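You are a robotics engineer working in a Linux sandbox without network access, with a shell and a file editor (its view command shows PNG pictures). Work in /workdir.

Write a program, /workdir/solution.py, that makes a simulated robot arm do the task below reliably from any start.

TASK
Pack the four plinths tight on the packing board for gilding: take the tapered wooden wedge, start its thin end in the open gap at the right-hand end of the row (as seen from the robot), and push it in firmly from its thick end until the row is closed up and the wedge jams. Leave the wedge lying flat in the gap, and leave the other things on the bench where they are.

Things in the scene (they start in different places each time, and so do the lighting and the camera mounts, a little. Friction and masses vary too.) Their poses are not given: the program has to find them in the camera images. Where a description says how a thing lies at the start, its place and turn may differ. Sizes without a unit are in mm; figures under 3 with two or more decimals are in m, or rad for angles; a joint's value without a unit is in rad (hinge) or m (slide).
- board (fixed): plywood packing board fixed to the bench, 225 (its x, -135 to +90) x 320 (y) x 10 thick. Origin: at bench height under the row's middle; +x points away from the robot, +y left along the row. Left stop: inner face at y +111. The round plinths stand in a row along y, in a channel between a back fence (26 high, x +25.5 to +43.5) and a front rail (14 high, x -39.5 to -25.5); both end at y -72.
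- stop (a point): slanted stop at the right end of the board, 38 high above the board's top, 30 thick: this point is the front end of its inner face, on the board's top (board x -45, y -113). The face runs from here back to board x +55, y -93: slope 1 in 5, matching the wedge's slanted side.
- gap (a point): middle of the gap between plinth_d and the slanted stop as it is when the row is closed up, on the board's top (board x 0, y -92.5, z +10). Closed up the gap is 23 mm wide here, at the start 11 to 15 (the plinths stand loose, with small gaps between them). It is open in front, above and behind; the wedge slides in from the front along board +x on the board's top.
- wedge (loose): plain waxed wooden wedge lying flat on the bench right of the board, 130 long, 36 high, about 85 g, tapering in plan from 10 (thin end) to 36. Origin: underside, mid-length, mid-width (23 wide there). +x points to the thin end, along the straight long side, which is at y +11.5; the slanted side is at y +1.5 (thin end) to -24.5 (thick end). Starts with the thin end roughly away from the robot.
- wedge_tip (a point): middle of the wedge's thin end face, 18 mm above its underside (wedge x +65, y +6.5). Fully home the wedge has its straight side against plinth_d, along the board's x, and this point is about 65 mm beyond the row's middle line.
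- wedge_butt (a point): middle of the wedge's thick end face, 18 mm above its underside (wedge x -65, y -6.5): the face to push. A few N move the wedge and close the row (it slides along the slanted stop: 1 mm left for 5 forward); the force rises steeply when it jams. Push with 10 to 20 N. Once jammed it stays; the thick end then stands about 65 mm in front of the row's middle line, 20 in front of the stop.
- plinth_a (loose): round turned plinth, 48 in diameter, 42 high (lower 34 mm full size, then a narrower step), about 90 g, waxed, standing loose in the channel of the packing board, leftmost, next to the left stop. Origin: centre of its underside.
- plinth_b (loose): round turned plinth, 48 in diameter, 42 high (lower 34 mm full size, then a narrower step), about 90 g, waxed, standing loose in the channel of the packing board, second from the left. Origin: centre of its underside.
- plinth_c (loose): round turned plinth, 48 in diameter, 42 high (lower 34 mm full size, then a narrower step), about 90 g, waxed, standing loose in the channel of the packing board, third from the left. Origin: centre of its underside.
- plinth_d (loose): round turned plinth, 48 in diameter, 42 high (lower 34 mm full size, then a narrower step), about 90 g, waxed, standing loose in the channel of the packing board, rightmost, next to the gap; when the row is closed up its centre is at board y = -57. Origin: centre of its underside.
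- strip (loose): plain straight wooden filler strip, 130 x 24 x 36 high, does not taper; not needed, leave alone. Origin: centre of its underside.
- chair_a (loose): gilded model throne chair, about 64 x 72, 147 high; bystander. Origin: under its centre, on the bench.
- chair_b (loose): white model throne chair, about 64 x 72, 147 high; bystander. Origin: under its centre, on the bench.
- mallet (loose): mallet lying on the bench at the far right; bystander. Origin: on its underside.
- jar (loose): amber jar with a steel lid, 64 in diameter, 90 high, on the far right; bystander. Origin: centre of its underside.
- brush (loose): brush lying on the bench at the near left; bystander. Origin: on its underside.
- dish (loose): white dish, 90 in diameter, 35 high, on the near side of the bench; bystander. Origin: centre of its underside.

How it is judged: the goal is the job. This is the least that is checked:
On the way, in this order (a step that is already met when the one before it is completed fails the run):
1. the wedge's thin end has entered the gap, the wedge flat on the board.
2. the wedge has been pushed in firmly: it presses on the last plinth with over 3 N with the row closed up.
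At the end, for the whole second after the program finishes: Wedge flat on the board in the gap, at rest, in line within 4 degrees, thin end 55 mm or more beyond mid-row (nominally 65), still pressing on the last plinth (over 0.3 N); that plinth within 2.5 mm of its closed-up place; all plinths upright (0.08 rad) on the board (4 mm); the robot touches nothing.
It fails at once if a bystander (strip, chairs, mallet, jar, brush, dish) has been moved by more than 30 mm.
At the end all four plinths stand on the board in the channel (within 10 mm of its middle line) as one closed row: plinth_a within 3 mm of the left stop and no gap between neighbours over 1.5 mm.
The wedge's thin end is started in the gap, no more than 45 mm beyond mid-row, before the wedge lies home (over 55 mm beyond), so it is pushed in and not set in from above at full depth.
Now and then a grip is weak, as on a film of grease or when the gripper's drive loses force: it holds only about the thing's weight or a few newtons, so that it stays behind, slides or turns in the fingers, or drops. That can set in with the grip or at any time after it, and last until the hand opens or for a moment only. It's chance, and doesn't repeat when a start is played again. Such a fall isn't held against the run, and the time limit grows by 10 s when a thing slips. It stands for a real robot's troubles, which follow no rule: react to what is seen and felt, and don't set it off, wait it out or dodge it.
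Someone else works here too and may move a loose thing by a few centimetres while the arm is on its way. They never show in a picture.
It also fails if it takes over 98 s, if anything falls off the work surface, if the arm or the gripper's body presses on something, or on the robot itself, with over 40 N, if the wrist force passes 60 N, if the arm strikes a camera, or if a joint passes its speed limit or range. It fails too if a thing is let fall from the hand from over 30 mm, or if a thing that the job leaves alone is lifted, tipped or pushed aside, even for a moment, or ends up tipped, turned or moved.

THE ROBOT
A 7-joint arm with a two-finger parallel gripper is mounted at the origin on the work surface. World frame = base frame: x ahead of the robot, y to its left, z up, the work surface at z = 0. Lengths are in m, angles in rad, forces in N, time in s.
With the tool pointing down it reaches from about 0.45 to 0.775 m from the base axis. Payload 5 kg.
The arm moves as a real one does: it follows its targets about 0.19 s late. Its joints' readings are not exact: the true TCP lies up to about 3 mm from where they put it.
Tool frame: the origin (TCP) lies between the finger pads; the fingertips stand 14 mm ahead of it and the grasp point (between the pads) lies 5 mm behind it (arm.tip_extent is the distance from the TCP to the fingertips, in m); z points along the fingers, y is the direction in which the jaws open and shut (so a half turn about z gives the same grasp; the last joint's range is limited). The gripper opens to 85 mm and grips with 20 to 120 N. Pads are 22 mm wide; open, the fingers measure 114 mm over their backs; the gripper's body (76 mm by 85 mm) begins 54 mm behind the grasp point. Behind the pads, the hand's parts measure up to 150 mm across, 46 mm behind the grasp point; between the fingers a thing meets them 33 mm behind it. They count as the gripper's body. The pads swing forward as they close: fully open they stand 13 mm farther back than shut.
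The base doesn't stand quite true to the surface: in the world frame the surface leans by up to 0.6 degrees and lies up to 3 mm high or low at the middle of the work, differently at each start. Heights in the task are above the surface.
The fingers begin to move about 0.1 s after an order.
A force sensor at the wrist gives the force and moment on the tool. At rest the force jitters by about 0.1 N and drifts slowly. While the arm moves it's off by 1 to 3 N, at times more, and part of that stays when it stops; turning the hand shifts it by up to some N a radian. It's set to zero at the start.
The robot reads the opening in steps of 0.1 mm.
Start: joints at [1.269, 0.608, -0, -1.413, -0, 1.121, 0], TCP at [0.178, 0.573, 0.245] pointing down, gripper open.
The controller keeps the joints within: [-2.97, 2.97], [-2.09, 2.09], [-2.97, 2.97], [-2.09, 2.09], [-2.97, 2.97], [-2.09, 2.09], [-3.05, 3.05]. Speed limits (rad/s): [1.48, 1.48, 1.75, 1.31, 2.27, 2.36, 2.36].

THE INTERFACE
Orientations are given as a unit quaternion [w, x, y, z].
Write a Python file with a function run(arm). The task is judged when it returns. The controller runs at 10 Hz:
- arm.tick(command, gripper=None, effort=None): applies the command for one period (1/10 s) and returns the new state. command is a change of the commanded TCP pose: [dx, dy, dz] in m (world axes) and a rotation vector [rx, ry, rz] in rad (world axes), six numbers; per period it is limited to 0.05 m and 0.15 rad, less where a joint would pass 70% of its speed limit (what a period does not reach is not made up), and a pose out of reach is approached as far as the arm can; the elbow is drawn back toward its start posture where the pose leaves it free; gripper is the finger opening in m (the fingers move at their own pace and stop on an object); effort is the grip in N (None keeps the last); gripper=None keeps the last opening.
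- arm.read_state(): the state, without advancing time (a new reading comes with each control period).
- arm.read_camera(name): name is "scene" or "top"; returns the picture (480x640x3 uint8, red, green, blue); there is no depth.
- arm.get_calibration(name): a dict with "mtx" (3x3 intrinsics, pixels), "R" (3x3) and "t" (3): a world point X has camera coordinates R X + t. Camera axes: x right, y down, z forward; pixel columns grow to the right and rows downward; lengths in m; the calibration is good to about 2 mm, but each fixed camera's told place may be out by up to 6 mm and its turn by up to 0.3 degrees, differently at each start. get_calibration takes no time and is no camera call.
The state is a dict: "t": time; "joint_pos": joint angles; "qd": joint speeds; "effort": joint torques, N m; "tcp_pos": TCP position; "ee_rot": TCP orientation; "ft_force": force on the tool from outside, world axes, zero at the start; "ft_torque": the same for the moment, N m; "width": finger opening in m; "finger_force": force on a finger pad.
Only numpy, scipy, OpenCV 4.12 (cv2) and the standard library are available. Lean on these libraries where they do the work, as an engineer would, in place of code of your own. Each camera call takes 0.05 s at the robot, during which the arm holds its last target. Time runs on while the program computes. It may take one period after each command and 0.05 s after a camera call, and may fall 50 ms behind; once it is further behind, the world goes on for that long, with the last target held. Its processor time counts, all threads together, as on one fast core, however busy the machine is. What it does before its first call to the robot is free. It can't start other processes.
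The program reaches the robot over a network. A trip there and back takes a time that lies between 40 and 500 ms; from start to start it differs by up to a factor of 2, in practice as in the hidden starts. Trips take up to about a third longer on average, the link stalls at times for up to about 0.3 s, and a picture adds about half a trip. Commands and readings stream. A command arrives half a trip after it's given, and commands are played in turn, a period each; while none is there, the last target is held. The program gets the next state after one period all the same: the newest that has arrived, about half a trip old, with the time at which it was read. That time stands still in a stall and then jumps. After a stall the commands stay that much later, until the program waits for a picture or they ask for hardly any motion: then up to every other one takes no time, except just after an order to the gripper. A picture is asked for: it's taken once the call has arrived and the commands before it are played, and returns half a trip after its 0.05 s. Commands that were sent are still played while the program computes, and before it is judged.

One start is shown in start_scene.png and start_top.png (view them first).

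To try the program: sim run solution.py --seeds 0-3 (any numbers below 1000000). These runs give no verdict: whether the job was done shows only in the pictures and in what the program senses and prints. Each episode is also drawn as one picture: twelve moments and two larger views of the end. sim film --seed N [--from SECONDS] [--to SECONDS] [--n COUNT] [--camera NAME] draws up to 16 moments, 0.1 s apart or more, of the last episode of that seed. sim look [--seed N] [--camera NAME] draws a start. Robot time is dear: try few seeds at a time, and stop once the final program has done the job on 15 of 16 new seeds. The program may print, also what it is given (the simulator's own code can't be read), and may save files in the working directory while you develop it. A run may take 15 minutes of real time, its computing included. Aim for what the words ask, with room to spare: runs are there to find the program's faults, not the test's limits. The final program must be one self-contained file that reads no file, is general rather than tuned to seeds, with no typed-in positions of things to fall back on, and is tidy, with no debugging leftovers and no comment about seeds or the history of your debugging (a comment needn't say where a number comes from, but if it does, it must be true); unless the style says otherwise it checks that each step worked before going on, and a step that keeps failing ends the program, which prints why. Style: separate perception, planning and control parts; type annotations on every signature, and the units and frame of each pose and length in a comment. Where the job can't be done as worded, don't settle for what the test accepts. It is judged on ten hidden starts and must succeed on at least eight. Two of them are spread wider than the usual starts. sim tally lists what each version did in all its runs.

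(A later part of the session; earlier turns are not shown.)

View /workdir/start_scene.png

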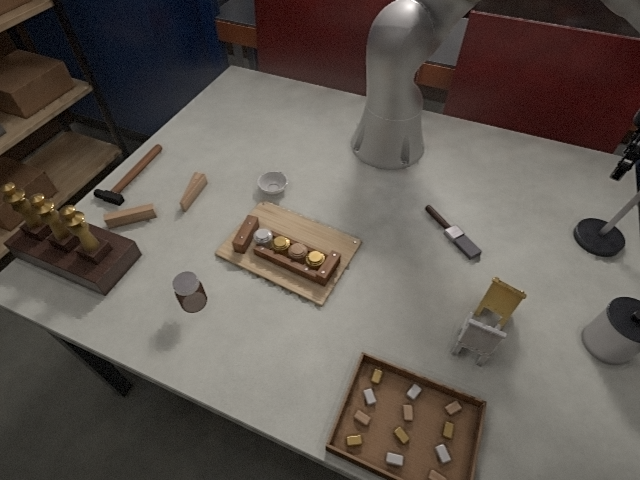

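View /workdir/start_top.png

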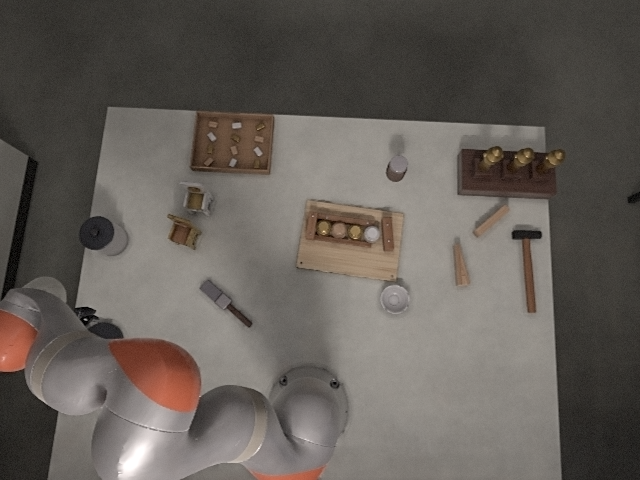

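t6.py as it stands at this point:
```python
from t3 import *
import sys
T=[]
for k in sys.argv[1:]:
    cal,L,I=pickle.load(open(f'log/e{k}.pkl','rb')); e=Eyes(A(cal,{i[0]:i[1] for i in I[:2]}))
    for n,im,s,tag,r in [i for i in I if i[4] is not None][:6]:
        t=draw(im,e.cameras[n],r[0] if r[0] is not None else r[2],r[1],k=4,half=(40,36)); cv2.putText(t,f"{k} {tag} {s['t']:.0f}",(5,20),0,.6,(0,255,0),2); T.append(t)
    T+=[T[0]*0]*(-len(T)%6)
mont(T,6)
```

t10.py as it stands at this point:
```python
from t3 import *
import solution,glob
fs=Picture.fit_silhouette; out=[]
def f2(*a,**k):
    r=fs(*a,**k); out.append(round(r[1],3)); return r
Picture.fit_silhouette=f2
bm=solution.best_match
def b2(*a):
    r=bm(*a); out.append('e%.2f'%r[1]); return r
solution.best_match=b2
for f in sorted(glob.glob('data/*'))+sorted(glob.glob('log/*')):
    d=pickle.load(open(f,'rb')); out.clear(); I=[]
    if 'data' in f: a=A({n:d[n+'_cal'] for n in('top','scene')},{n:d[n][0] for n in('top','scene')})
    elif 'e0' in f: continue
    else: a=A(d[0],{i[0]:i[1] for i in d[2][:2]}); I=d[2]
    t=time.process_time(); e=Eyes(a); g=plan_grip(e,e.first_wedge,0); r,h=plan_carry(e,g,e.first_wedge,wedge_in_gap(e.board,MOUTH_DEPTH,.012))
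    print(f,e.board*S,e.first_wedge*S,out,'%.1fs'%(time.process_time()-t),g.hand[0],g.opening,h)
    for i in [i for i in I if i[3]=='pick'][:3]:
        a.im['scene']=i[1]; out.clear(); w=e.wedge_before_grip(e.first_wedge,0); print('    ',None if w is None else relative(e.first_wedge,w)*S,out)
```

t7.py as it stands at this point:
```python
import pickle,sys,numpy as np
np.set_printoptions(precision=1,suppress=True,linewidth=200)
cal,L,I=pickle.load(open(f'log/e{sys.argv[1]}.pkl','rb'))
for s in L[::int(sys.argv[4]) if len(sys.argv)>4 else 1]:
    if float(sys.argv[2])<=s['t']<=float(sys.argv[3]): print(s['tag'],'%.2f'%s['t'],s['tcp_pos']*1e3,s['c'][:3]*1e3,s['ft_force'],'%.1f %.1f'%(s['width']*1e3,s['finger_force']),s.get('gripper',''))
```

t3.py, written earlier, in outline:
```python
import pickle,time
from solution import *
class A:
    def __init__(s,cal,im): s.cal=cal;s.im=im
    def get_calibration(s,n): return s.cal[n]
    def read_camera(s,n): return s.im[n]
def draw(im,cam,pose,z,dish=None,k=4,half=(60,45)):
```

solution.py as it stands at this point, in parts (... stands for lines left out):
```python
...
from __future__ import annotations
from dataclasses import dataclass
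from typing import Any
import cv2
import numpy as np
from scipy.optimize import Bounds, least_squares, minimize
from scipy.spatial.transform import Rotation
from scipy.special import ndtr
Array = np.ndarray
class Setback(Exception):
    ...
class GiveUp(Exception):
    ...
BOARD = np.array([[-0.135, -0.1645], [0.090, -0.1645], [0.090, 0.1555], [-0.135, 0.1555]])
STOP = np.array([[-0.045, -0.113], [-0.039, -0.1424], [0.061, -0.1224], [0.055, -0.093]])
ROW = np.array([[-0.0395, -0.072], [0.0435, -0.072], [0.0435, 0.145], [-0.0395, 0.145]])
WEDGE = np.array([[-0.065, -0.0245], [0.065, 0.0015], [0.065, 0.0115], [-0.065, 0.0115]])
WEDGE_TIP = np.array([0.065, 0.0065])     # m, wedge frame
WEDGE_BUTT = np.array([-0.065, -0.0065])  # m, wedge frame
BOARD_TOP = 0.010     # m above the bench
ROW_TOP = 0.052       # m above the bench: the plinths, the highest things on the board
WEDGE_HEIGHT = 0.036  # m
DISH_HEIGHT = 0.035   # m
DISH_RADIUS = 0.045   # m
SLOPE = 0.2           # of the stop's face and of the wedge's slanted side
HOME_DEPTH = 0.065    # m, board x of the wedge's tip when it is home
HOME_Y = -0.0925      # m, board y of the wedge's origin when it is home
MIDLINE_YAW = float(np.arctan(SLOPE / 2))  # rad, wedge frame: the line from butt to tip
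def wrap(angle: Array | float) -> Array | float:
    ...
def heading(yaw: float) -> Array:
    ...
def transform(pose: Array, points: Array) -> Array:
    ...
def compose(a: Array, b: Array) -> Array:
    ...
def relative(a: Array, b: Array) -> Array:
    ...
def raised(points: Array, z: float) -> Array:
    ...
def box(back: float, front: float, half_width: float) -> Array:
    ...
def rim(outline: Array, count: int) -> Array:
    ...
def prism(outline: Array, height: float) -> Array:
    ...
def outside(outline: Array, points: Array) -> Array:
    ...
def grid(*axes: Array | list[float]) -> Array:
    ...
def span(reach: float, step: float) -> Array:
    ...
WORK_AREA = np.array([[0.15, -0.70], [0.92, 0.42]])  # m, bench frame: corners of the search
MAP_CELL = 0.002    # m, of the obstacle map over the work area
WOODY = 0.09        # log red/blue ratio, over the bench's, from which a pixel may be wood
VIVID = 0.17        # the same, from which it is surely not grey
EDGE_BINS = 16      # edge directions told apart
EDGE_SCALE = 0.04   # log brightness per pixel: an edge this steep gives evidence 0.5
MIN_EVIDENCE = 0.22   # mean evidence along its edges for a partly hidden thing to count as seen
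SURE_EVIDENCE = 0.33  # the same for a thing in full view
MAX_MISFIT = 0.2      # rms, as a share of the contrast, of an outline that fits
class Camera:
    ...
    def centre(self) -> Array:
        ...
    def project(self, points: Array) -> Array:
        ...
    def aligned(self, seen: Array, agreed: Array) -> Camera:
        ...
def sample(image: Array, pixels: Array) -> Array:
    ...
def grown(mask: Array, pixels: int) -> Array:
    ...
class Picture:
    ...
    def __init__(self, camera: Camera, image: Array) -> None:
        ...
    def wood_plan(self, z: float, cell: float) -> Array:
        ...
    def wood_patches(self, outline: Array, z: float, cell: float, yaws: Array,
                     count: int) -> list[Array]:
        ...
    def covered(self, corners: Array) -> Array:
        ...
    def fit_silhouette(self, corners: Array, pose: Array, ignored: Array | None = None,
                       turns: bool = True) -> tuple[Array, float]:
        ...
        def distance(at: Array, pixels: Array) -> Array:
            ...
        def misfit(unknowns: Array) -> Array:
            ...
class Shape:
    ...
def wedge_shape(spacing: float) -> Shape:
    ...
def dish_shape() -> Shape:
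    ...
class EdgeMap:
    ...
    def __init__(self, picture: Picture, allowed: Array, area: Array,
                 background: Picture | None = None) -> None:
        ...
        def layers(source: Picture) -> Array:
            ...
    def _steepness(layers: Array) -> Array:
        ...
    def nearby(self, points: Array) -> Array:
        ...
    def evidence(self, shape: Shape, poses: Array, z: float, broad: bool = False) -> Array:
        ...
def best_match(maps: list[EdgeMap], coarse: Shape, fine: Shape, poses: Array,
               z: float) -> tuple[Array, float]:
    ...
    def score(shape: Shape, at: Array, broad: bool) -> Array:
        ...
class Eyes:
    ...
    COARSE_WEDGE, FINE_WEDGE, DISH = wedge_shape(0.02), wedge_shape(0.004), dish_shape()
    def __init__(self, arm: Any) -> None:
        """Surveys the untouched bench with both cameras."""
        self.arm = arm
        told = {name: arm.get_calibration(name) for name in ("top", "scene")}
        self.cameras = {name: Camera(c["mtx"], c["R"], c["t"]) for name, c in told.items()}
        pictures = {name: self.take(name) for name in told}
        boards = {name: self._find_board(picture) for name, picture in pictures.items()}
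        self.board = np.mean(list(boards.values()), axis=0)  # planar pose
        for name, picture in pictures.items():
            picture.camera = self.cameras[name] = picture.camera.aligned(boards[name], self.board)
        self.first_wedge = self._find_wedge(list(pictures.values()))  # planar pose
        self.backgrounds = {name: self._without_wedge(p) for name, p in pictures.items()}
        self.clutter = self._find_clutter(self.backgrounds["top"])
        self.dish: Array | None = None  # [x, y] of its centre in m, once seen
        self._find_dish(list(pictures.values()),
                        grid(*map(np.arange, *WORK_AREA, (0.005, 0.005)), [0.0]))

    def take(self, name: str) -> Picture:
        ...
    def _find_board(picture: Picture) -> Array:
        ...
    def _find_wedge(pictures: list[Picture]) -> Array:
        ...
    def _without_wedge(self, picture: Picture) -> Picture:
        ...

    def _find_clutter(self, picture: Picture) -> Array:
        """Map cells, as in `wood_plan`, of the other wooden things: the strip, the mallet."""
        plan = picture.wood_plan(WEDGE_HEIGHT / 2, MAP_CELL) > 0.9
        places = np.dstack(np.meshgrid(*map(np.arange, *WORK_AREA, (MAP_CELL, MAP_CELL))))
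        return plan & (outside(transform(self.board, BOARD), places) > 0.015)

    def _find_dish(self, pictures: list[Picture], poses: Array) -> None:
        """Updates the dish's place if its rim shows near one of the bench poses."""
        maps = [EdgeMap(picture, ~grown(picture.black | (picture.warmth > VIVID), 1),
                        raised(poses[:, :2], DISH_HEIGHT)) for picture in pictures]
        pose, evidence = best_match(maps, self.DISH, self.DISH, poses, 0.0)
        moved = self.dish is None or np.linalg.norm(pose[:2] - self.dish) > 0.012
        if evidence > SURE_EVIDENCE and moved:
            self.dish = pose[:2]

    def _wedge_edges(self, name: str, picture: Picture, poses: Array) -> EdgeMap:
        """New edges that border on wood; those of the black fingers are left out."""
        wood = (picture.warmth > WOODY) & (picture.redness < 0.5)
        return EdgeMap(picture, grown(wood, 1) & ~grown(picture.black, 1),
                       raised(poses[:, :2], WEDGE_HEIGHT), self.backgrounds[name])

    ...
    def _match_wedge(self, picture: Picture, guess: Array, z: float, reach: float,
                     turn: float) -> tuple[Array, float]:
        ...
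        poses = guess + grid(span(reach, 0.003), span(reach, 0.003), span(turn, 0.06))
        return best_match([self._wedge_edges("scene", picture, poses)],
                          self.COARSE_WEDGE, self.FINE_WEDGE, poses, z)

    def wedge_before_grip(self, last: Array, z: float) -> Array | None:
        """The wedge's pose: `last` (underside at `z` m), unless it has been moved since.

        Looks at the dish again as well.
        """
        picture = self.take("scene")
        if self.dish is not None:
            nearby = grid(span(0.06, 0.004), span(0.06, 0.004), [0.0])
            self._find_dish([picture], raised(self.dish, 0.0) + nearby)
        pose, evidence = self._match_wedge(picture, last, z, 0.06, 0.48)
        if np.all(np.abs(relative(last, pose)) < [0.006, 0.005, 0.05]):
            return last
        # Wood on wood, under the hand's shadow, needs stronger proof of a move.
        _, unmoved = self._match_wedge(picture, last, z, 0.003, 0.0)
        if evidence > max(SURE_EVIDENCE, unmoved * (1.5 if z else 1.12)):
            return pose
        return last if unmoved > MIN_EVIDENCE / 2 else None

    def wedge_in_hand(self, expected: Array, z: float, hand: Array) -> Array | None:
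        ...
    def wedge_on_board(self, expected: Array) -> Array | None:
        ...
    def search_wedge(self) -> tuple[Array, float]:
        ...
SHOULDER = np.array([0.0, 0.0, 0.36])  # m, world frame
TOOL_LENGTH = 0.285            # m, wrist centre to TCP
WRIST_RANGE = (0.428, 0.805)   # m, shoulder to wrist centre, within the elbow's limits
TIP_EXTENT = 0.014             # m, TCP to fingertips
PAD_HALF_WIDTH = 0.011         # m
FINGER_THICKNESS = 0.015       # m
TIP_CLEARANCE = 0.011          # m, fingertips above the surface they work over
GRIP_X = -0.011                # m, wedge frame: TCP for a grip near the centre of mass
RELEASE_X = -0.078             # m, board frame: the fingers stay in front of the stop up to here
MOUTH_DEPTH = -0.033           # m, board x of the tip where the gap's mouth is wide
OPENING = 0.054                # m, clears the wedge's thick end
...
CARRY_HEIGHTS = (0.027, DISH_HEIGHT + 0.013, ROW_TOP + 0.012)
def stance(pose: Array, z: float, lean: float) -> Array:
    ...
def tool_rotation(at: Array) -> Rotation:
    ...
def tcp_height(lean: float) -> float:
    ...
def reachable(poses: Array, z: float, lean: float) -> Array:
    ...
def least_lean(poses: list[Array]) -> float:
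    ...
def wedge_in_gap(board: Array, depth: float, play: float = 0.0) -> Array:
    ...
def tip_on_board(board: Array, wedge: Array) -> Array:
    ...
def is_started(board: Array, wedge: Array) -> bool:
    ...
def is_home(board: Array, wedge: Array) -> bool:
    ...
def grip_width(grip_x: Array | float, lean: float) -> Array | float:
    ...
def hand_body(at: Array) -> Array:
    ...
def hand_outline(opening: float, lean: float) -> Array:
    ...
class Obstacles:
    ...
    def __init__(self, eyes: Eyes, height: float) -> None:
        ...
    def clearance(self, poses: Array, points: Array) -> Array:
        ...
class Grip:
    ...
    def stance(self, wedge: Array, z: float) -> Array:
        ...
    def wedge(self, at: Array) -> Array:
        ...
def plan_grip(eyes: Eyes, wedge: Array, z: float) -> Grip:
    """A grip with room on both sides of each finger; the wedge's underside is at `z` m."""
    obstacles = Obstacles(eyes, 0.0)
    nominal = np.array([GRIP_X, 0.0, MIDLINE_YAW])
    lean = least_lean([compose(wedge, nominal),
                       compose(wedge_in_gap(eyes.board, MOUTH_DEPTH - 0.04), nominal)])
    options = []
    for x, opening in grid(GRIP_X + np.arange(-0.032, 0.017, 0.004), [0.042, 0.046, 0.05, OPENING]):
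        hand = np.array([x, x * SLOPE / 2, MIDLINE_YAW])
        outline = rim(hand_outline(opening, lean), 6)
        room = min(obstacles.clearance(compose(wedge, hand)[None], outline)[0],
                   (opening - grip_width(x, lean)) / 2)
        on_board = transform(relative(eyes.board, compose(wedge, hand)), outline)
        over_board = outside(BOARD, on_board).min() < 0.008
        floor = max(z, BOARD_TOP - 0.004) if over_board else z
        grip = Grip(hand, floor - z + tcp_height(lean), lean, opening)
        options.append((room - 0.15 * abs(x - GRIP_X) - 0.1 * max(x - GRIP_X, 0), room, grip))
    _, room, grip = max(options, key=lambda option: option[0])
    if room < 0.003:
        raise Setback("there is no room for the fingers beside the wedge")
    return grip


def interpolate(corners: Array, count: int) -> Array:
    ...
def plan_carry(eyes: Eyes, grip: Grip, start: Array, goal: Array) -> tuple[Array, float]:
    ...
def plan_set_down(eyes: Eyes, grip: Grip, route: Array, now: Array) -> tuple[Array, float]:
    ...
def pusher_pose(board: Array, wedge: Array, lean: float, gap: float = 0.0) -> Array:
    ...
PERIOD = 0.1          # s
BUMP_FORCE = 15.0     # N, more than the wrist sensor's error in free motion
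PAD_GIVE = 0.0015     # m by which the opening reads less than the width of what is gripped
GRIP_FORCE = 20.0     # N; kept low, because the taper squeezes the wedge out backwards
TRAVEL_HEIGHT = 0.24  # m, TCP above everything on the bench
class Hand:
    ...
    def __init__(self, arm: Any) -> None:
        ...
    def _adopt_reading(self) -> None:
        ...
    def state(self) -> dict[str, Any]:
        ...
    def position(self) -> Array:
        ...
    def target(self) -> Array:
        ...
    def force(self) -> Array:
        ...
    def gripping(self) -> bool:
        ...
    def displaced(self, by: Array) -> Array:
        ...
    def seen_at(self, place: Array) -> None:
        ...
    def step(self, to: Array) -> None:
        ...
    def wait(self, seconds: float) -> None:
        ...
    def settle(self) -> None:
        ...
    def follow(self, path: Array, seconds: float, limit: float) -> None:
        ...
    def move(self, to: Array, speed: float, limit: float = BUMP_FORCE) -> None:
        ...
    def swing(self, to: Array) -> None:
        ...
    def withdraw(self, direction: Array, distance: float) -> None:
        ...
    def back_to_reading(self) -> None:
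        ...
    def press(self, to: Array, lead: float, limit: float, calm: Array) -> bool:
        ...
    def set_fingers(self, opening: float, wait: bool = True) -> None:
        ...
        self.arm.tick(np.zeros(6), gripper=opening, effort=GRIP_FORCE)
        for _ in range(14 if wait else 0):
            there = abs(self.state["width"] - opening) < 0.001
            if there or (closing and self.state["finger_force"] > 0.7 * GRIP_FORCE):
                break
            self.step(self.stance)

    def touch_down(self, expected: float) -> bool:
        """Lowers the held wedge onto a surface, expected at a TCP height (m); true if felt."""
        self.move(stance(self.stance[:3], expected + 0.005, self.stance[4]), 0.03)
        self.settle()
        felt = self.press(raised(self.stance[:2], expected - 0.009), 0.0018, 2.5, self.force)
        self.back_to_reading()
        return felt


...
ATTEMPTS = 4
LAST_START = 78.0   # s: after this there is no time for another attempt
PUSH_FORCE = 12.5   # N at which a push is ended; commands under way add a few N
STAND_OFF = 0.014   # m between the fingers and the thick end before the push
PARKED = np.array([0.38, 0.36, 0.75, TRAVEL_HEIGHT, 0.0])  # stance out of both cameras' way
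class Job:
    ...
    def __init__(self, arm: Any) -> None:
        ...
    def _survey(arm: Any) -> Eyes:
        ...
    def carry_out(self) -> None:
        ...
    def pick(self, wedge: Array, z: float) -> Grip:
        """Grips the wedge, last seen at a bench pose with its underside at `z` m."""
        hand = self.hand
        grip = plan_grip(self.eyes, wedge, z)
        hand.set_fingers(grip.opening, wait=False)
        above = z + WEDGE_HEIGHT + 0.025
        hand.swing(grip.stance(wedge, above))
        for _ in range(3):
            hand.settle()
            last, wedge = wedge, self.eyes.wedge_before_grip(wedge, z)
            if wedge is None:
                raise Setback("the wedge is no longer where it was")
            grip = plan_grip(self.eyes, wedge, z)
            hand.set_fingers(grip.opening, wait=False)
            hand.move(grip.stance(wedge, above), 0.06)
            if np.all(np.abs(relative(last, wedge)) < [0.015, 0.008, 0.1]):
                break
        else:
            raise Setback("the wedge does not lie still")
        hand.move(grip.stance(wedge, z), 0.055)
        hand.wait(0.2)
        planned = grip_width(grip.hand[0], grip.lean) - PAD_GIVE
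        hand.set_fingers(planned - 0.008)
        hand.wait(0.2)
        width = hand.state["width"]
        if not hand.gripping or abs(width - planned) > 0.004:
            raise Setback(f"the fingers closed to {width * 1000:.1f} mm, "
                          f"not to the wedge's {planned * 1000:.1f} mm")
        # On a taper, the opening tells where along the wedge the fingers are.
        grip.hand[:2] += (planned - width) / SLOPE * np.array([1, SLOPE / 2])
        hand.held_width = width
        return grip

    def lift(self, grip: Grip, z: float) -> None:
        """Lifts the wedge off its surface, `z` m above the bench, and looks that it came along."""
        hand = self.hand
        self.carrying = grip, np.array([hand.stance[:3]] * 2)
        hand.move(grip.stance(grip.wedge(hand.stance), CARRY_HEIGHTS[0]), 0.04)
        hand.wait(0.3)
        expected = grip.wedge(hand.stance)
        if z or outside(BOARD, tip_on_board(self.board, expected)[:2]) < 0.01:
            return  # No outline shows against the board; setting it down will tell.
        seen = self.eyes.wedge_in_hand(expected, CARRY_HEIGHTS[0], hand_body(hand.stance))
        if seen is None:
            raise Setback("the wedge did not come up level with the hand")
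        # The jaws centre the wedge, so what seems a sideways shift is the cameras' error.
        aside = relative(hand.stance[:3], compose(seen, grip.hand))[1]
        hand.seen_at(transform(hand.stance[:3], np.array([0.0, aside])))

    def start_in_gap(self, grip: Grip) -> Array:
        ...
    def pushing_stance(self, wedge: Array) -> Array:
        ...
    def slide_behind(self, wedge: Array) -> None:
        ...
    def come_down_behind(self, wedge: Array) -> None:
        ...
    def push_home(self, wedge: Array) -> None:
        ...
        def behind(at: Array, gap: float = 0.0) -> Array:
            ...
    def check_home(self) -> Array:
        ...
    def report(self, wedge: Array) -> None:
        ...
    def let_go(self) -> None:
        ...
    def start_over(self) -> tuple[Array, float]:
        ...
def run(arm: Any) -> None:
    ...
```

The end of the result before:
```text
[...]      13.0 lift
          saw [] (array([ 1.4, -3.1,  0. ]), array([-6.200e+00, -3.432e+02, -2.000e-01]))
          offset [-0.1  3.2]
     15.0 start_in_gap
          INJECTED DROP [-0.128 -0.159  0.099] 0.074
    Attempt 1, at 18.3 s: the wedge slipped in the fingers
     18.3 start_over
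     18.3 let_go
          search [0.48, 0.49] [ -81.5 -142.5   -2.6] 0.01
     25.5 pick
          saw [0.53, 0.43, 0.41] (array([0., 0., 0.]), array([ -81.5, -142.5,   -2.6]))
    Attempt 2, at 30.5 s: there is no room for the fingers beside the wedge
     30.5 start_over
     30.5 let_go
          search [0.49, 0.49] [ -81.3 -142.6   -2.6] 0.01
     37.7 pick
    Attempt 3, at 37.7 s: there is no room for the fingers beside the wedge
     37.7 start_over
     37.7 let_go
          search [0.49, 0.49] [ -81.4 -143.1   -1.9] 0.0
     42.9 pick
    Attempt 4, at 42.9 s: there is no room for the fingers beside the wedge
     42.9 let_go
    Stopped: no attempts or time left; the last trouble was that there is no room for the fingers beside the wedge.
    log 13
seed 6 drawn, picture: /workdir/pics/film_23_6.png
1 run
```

```bash
cd /workdir; python3 t6.py 11 12 13
```

View /workdir/z.png

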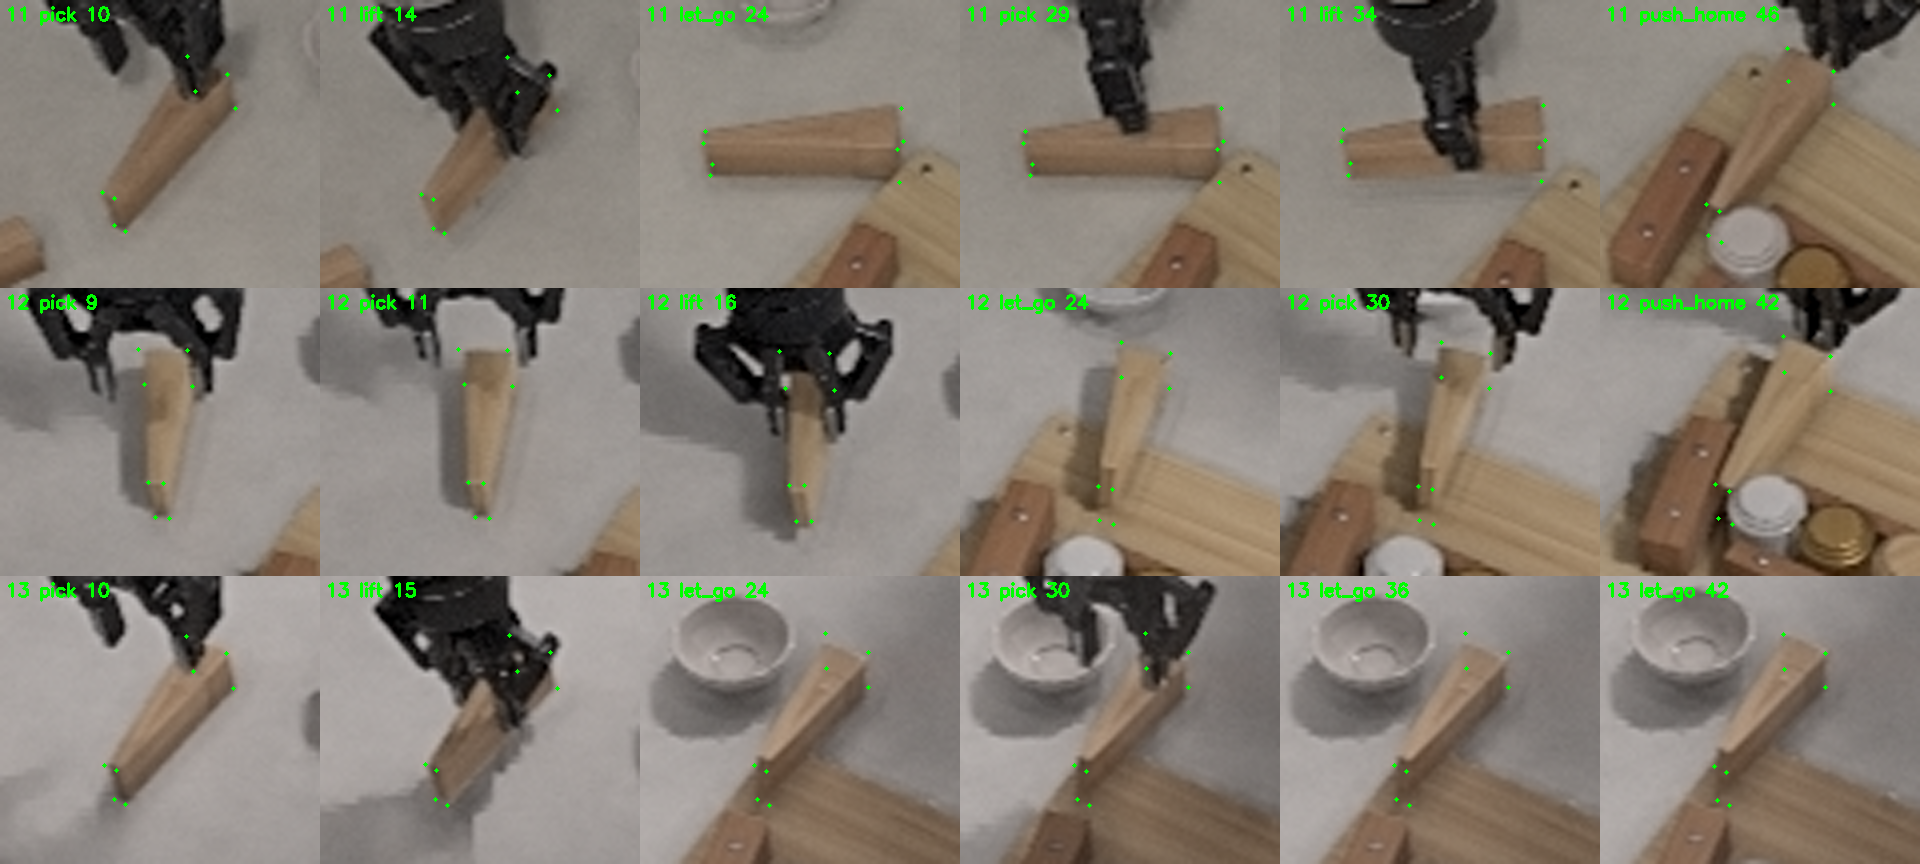

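```bash
cd /workdir; python3 - <<'E'
exec(open('ed.py').read())
rep("for x, opening in grid(GRIP_X + np.arange(-0.032, 0.017, 0.004), [0.042, 0.046, 0.05, OPENING]):","for x, opening in grid(GRIP_X + span(0.032, 0.004), OPENING - np.arange(0, 0.025, 0.004)):")
rep('''        options.append((room - 0.15 * abs(x - GRIP_X) - 0.1 * max(x - GRIP_X, 0), room, grip))
''','''        # Room counts less the more there is; a grip far from the centre of mass is a last resort.
        merit = min(room, 0.005 + room / 3) - 0.1 * abs(x - GRIP_X)
        options.append((merit, room, grip))
''')
rep('''        hand.set_fingers(planned - 0.008)
        hand.wait(0.2)
''','''        hand.set_fingers(planned - 0.005)
        hand.wait(0.2)
''')
rep('''        hand.held_width = width
''','''        hand.hold()
''')
rep('''    def touch_down(''','''    def hold(self) -> None:
        """Watches the grip from now on, and leaves the fingers only a little way to close.

        Closing on a slippery taper would otherwise shoot the wedge out backwards.
        """
        width = self.state["width"]
        self.set_fingers(width - 0.003, wait=False)
        self.held_width = width

    def touch_down(''')
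rep("hand.seen_at(transform(hand.stance[:3], np.array([0.0, aside])))","hand.seen_at(transform(hand.stance[:3], np.array([0.0, 0.7 * aside])))")
rep("        # The jaws centre the wedge, so what seems a sideways shift is the cameras' error.\n","        # The jaws centre the wedge, so what seems a sideways shift is mostly the cameras' error.\n")
save()
E
python3 t10.py | grep -v '^   ' | awk '{print $1,$(NF-2),$(NF-1),$NF}' | tr '\n' ';'; (cat solution.py wrap.txt inj.txt; echo "EDGE=0.0") > devinj.py; sim run devinj.py --seeds 6; python3 t7.py 14 12 15 2
```

```text
data/s0.pkl -0.011 0.054 0.027;data/s1.pkl -0.011 0.054 0.048;data/s2.pkl -0.011 0.054 0.027;data/s3.pkl -0.011 0.054 0.048;data/s4.pkl -0.011 0.054 0.048;data/s5.pkl -0.011 0.046 0.027;data/s6.pkl -0.011 0.054 0.027;data/s7.pkl -0.011 0.054 0.048;data/s8.pkl -0.011 0.054 0.027;log/e1.pkl -0.011 0.054 0.048;log/e10.pkl -0.011 0.054 0.027;log/e11.pkl -0.011 0.054 0.027;log/e12.pkl -0.011 0.054 0.027;log/e13.pkl -0.011 0.054 0.048;log/e2.pkl -0.011 0.046 0.027;log/e3.pkl -0.011 0.054 0.048;log/e4.pkl -0.011 0.054 0.048;log/e5.pkl -0.011 0.054 0.027;log/e6.pkl -0.011 0.054 0.027;log/e7.pkl -0.011 0.054 0.027;log/e8.pkl -0.011 0.054 0.027;log/e9.pkl -0.011 0.054 0.027;seed 6: ran (46.24 s, 6.38 s of it while the program computed)
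  peaks (forces smoothed over 0.04 s; joint_speed as a share of its limit): {'wrist_N': 5.18, 'joint_speed': 0.43}
  printed:
      3.2 pick
          saw [0.59, 0.62] (array([0., 0., 0.]), array([-5.700e+00, -3.399e+02, -2.000e-01]))
          grip [-0.009  -0.0009  0.0997] lean 0.08 w 25.7 exp 27.2 board [ 0.553  0.011 -0.072]
     13.1 lift
          saw [] (array([ 1.6, -3.2,  0. ]), array([-6.100e+00, -3.432e+02, -2.000e-01]))
          offset [-0.1  2.3]
     15.0 start_in_gap
          INJECTED DROP [-0.128 -0.159  0.099] 0.074
    Attempt 1, at 18.3 s: the wedge slipped in the fingers
     18.3 start_over
     18.3 let_go
          search [0.44, 0.46] [ -70.1 -145.5    2.9] 0.01
     25.5 pick
          saw [0.39, 0.32, 0.3] (array([0., 0., 0.]), array([ -70.1, -145.5,    2.9]))
    Attempt 2, at 30.5 s: there is no room for the fingers beside the wedge
     30.5 start_over
     30.5 let_go
          search [0.45, 0.46] [ -69.9 -145.6    2.9] 0.01
     37.7 pick
    Attempt 3, at 37.7 s: there is no room for the fingers beside the wedge
     37.7 start_over
     37.7 let_go
          search [0.45, 0.46] [ -69.9 -145.3    3. ] 0.01
     42.9 pick
    Attempt 4, at 42.9 s: there is no room for the fingers beside the wedge
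     42.9 let_go
    Stopped: no attempts or time left; the last trouble was that there is no room for the fingers beside the wedge.
    log 14
seed 6 drawn, picture: /workdir/pics/film_24_6.png
1 run
pick 12.01 [ 446.9 -329.8   35.8] [0. 0. 0.] [ 1.8 -4.  -0.1] 54.0 0.0 
pick 12.21 [ 446.9 -329.8   29. ] [0. 0. 0.] [ 2.  -3.6 -0.2] 54.0 0.0 
pick 12.41 [ 446.9 -329.8   26.3] [0. 0. 0.] [ 1.9 -3.7 -0.1] 54.0 0.0 
pick 12.61 [ 446.9 -329.8   25.9] [0. 0. 0.] [ 2.1 -3.9 -0.1] 40.7 0.0 
pick 12.79 [ 446.9 -329.8   25.9] [0. 0. 0.] [ 1.3 -3.2  4.3] 25.7 19.3 
pick 13.01 [ 446.9 -329.8   25.9] [0. 0. 0.] [ 1.2 -2.9  4.7] 25.7 19.3 
lift 13.21 [ 446.9 -329.8   25.9] [0.  0.  0.8] [ 1.2 -2.9  4.9] 25.7 19.3 
lift 13.34 [ 446.9 -329.8   25.9] [0.  0.  3.6] [ 1.3 -2.8  4.8] 25.7 19.3 
lift 13.61 [ 446.9 -329.8   25.9] [-0.   0.   4.7] [ 1.2 -2.8  4.7] 25.7 19.3 
lift 13.80 [ 446.9 -329.8   26.8] [0.  0.  3.6] [ 2.2 -3.8 -1.2] 25.6 19.6 
lift 14.00 [ 446.9 -329.8   31.9] [0.  0.  0.8] [ 1.7 -3.4 -2. ] 25.6 19.6 
lift 14.21 [ 446.9 -329.8   40.5] [0. 0. 0.] [ 2.2 -3.5 -0.8] 25.6 19.6
```

```bash
cd /workdir; cat > t13.py <<'E'
from t3 import *
T=[]
for k in (13,14):
    cal,L,I=pickle.load(open(f'log/e{k}.pkl','rb')); a=A(cal,{i[0]:i[1] for i in I[:2]}); e=Eyes(a); print('dish',e.dish*1e3)
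    for n,im,s,tag,r in I[2:7]:
        a.im[n]=im
        if tag=='pick':
            w=e.wedge_before_grip(r[2],r[1]); print(e.dish*1e3,relative(w,raised(e.dish,0))*S, outside(BOARD,relative(e.board,w)[:2]))
            T.append(draw(im,e.cameras[n],w,r[1],e.dish))
            try: print(plan_grip(e,w,r[1]))
            except Setback as x: print(x)
    o=Obstacles(e,0); t=np.dstack([np.uint8((o.distance*4000).clip(0,255))]*3); cv2.polylines(t,[np.int32((transform(w,WEDGE)-WORK_AREA[0])/MAP_CELL)],True,(0,255,0)); T.append(cv2.resize(t[160:340,40:280],None,fx=2,fy=2))
mont(T,3)
E
python3 t13.py
```

View /workdir/z.png

```text
dish [ 355.2 -203.8]
[ 355.2 -203.8] [-112.   117.6    4.3] 0.1816408984962399
Grip(hand=array([-0. , -0. ,  0.1]), height=np.float64(0.02583428552189757), lean=0.08, opening=np.float64(0.054))
[ 406.1 -196.1] [ 17.9 -70.    6.7] 0.011713245667876876
Grip(hand=array([-0. , -0. ,  0.1]), height=np.float64(0.02583428552189757), lean=0.08, opening=np.float64(0.041999999999999996))
dish [ 355.2 -203.8]
[ 355.2 -203.8] [-112.   117.6    4.3] 0.1816408984962399
Grip(hand=array([-0. , -0. ,  0.1]), height=np.float64(0.02583428552189757), lean=0.08, opening=np.float64(0.054))
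[ 405.1 -195.4] [ -1.4 -60.9   1.2] -0.000325405773551668
there is no room for the fingers beside the wedge
```

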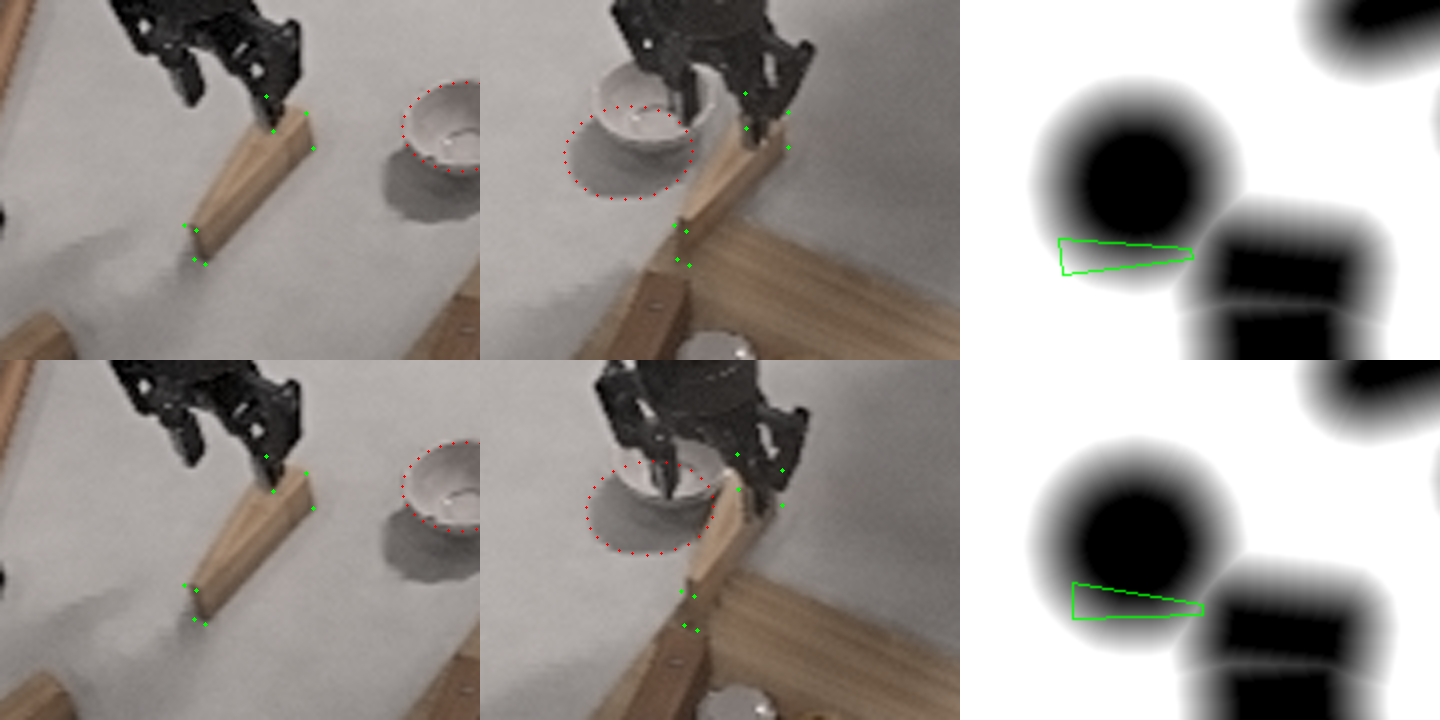

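```bash
cd /workdir; python3 - <<'E'
exec(open('ed.py').read())
between("        self.dish: Array | None = None","    def take(",'''        places = grid(*map(np.arange, *WORK_AREA, (0.005, 0.005)))
        self.dish = self._find_dish(list(pictures.values()), places)  # centre [x, y] in m, or None

''')
between("    def _find_dish(","    def _wedge_edges",'''    def _find_dish(self, pictures: list[Picture], places: Array,
                   background: Picture | None = None) -> Array | None:
        """The dish's centre, if its rim shows near one of the places ([x, y] in m)."""
        maps = [EdgeMap(picture, ~grown(picture.black | (picture.warmth > VIVID), 1),
                        raised(places, DISH_HEIGHT), background) for picture in pictures]
        pose, evidence = best_match(maps, self.DISH, self.DISH, raised(places, 0.0), 0.0)
        return pose[:2] if evidence > SURE_EVIDENCE else None

''')
between("            nearby = grid(span(0.06","        pose, evidence = self._match_wedge(picture, last, z, 0.06",'''            nearby = self.dish + grid(span(0.06, 0.004), span(0.06, 0.004))
            moved = self._find_dish([picture], nearby, self.backgrounds["scene"])
            self.dish = self.dish if moved is None else moved
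''')
rep("Looks at the dish again as well.","Also follows the dish, if that shows a rim where there was none before.")
save()
E
python3 t10.py | grep '^   ' | grep -o "\['e0...'" | sort | uniq -c;  (cat solution.py wrap.txt inj.txt; echo "EDGE=0.0") > devinj.py; sim run devinj.py --seeds 6; sim tally
```

```text
      3 ['e0.11'
      3 ['e0.13'
      2 ['e0.14'
      1 ['e0.15'
      4 ['e0.16'
      2 ['e0.17'
      1 ['e0.18'
      2 ['e0.20'
      1 ['e0.21'
      1 ['e0.26'
      1 ['e0.31'
      1 ['e0.32'
      3 ['e0.36'
      1 ['e0.41'
seed 6: ran (91.24 s, 5.73 s of it while the program computed)
  peaks (forces smoothed over 0.04 s; joint_speed as a share of its limit): {'wrist_N': 19.05, 'joint_speed': 0.44}
  printed:
      3.2 pick
          saw [0.2, 0.58] (array([0., 0., 0.]), array([-5.700e+00, -3.399e+02, -2.000e-01]))
          grip [-0.009  -0.0009  0.0997] lean 0.08 w 25.7 exp 27.2 board [ 0.553  0.011 -0.072]
     13.1 lift
          saw [] (array([ 1.6, -3.1,  0. ]), array([-6.000e+00, -3.432e+02, -2.000e-01]))
          offset [-0.1  2.3]
     15.1 start_in_gap
          INJECTED DROP [-0.128 -0.159  0.099] 0.074
    Attempt 1, at 18.4 s: the wedge slipped in the fingers
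     18.4 start_over
     18.4 let_go
          search [0.47, 0.47] [ -70.3 -144.7    3.4] 0.01
     25.6 pick
          saw [0.17, 0.31, 0.28] (array([0., 0., 0.]), array([ -70.3, -144.7,    3.4]))
          grip [0.0177 0.0018 0.0997] lean 0.08 w 20.4 exp 21.9 board [ 0.553  0.011 -0.072]
     33.5 lift
          offset [-0.1  2.3]
     34.5 start_in_gap
    Attempt 2, at 35.1 s: the wedge slipped in the fingers
     35.1 start_over
     35.1 let_go
          search [0.46, 0.53] [-44.8 -95.   -0.1] 0.01
     49.9 pick
          saw [0.14, 0.43] (array([0., 0., 0.]), array([-44.8, -95. ,  -0.1]))
          grip [-0.0069 -0.0007  0.0997] lean 0.08 w 25.3 exp 26.8 board [ 0.553  0.011 -0.072]
     57.5 lift
          offset [-0.1  2.3]
     58.5 start_in_gap
     65.1 slide_behind
     67.4 push_home
          saw [0.41] (array([ 0.5, -0.7, -0.2]), array([ -5.5, -97.7,  -0.2]))
     88.9 check_home
          saw [0.39] (array([ 4.6,  1. , -0.2]), array([ 69.6, -85.3,  -0.2]))
    Done: pushed with 15.6 N; the tip is 69.6 mm beyond mid-row and -0.2 degrees off line.
    log 15
seed 6 drawn, picture: /workdir/pics/film_25_6.png
1 run
version 1, grab.py: 2 runs, on seeds 0-1; peak wrist force 0 N, highest fall 0 mm, largest shift of a thing to be left alone 0 mm
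version 2, grab.py: 7 runs, on seeds 3,6-7,9-10,12,14; peak wrist force 0 N, highest fall 0 mm, largest shift of a thing to be left alone 0 mm
version 3, exp.py: 1 runs, on seeds 7; peak wrist force 32 N, highest fall 0 mm, largest shift of a thing to be left alone 0 mm
version 4, dev.py: 3 runs, on seeds 0,9,12; peak wrist force 28 N, highest fall 0 mm, largest shift of a thing to be left alone 0 mm
version 5, dev.py: 3 runs, on seeds 12,20-21; peak wrist force 20 N, highest fall 0 mm, largest shift of a thing to be left alone 0 mm
version 6, dev.py: 4 runs, on seeds 21-24; peak wrist force 22 N, highest fall 0 mm, largest shift of a thing to be left alone 0 mm
version 7, devinj.py: 1 runs, on seeds 21; peak wrist force 18 N, highest fall 10 mm, largest shift of a thing to be left alone 0 mm
version 8, devinj.py: 1 runs, on seeds 24; peak wrist force 19 N, highest fall 9 mm, largest shift of a thing to be left alone 0 mm
version 9, devinj.py: 1 runs, on seeds 6; peak wrist force 5 N, highest fall 23 mm, largest shift of a thing to be left alone 0 mm
version 10, devinj.py: 1 runs, on seeds 6; peak wrist force 5 N, highest fall 20 mm, largest shift of a thing to be left alone 0 mm
version 11, devinj.py: 1 runs, on seeds 6; peak wrist force 19 N, highest fall 20 mm, largest shift of a thing to be left alone 0 mm
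The program as it stands hasn't run.
```

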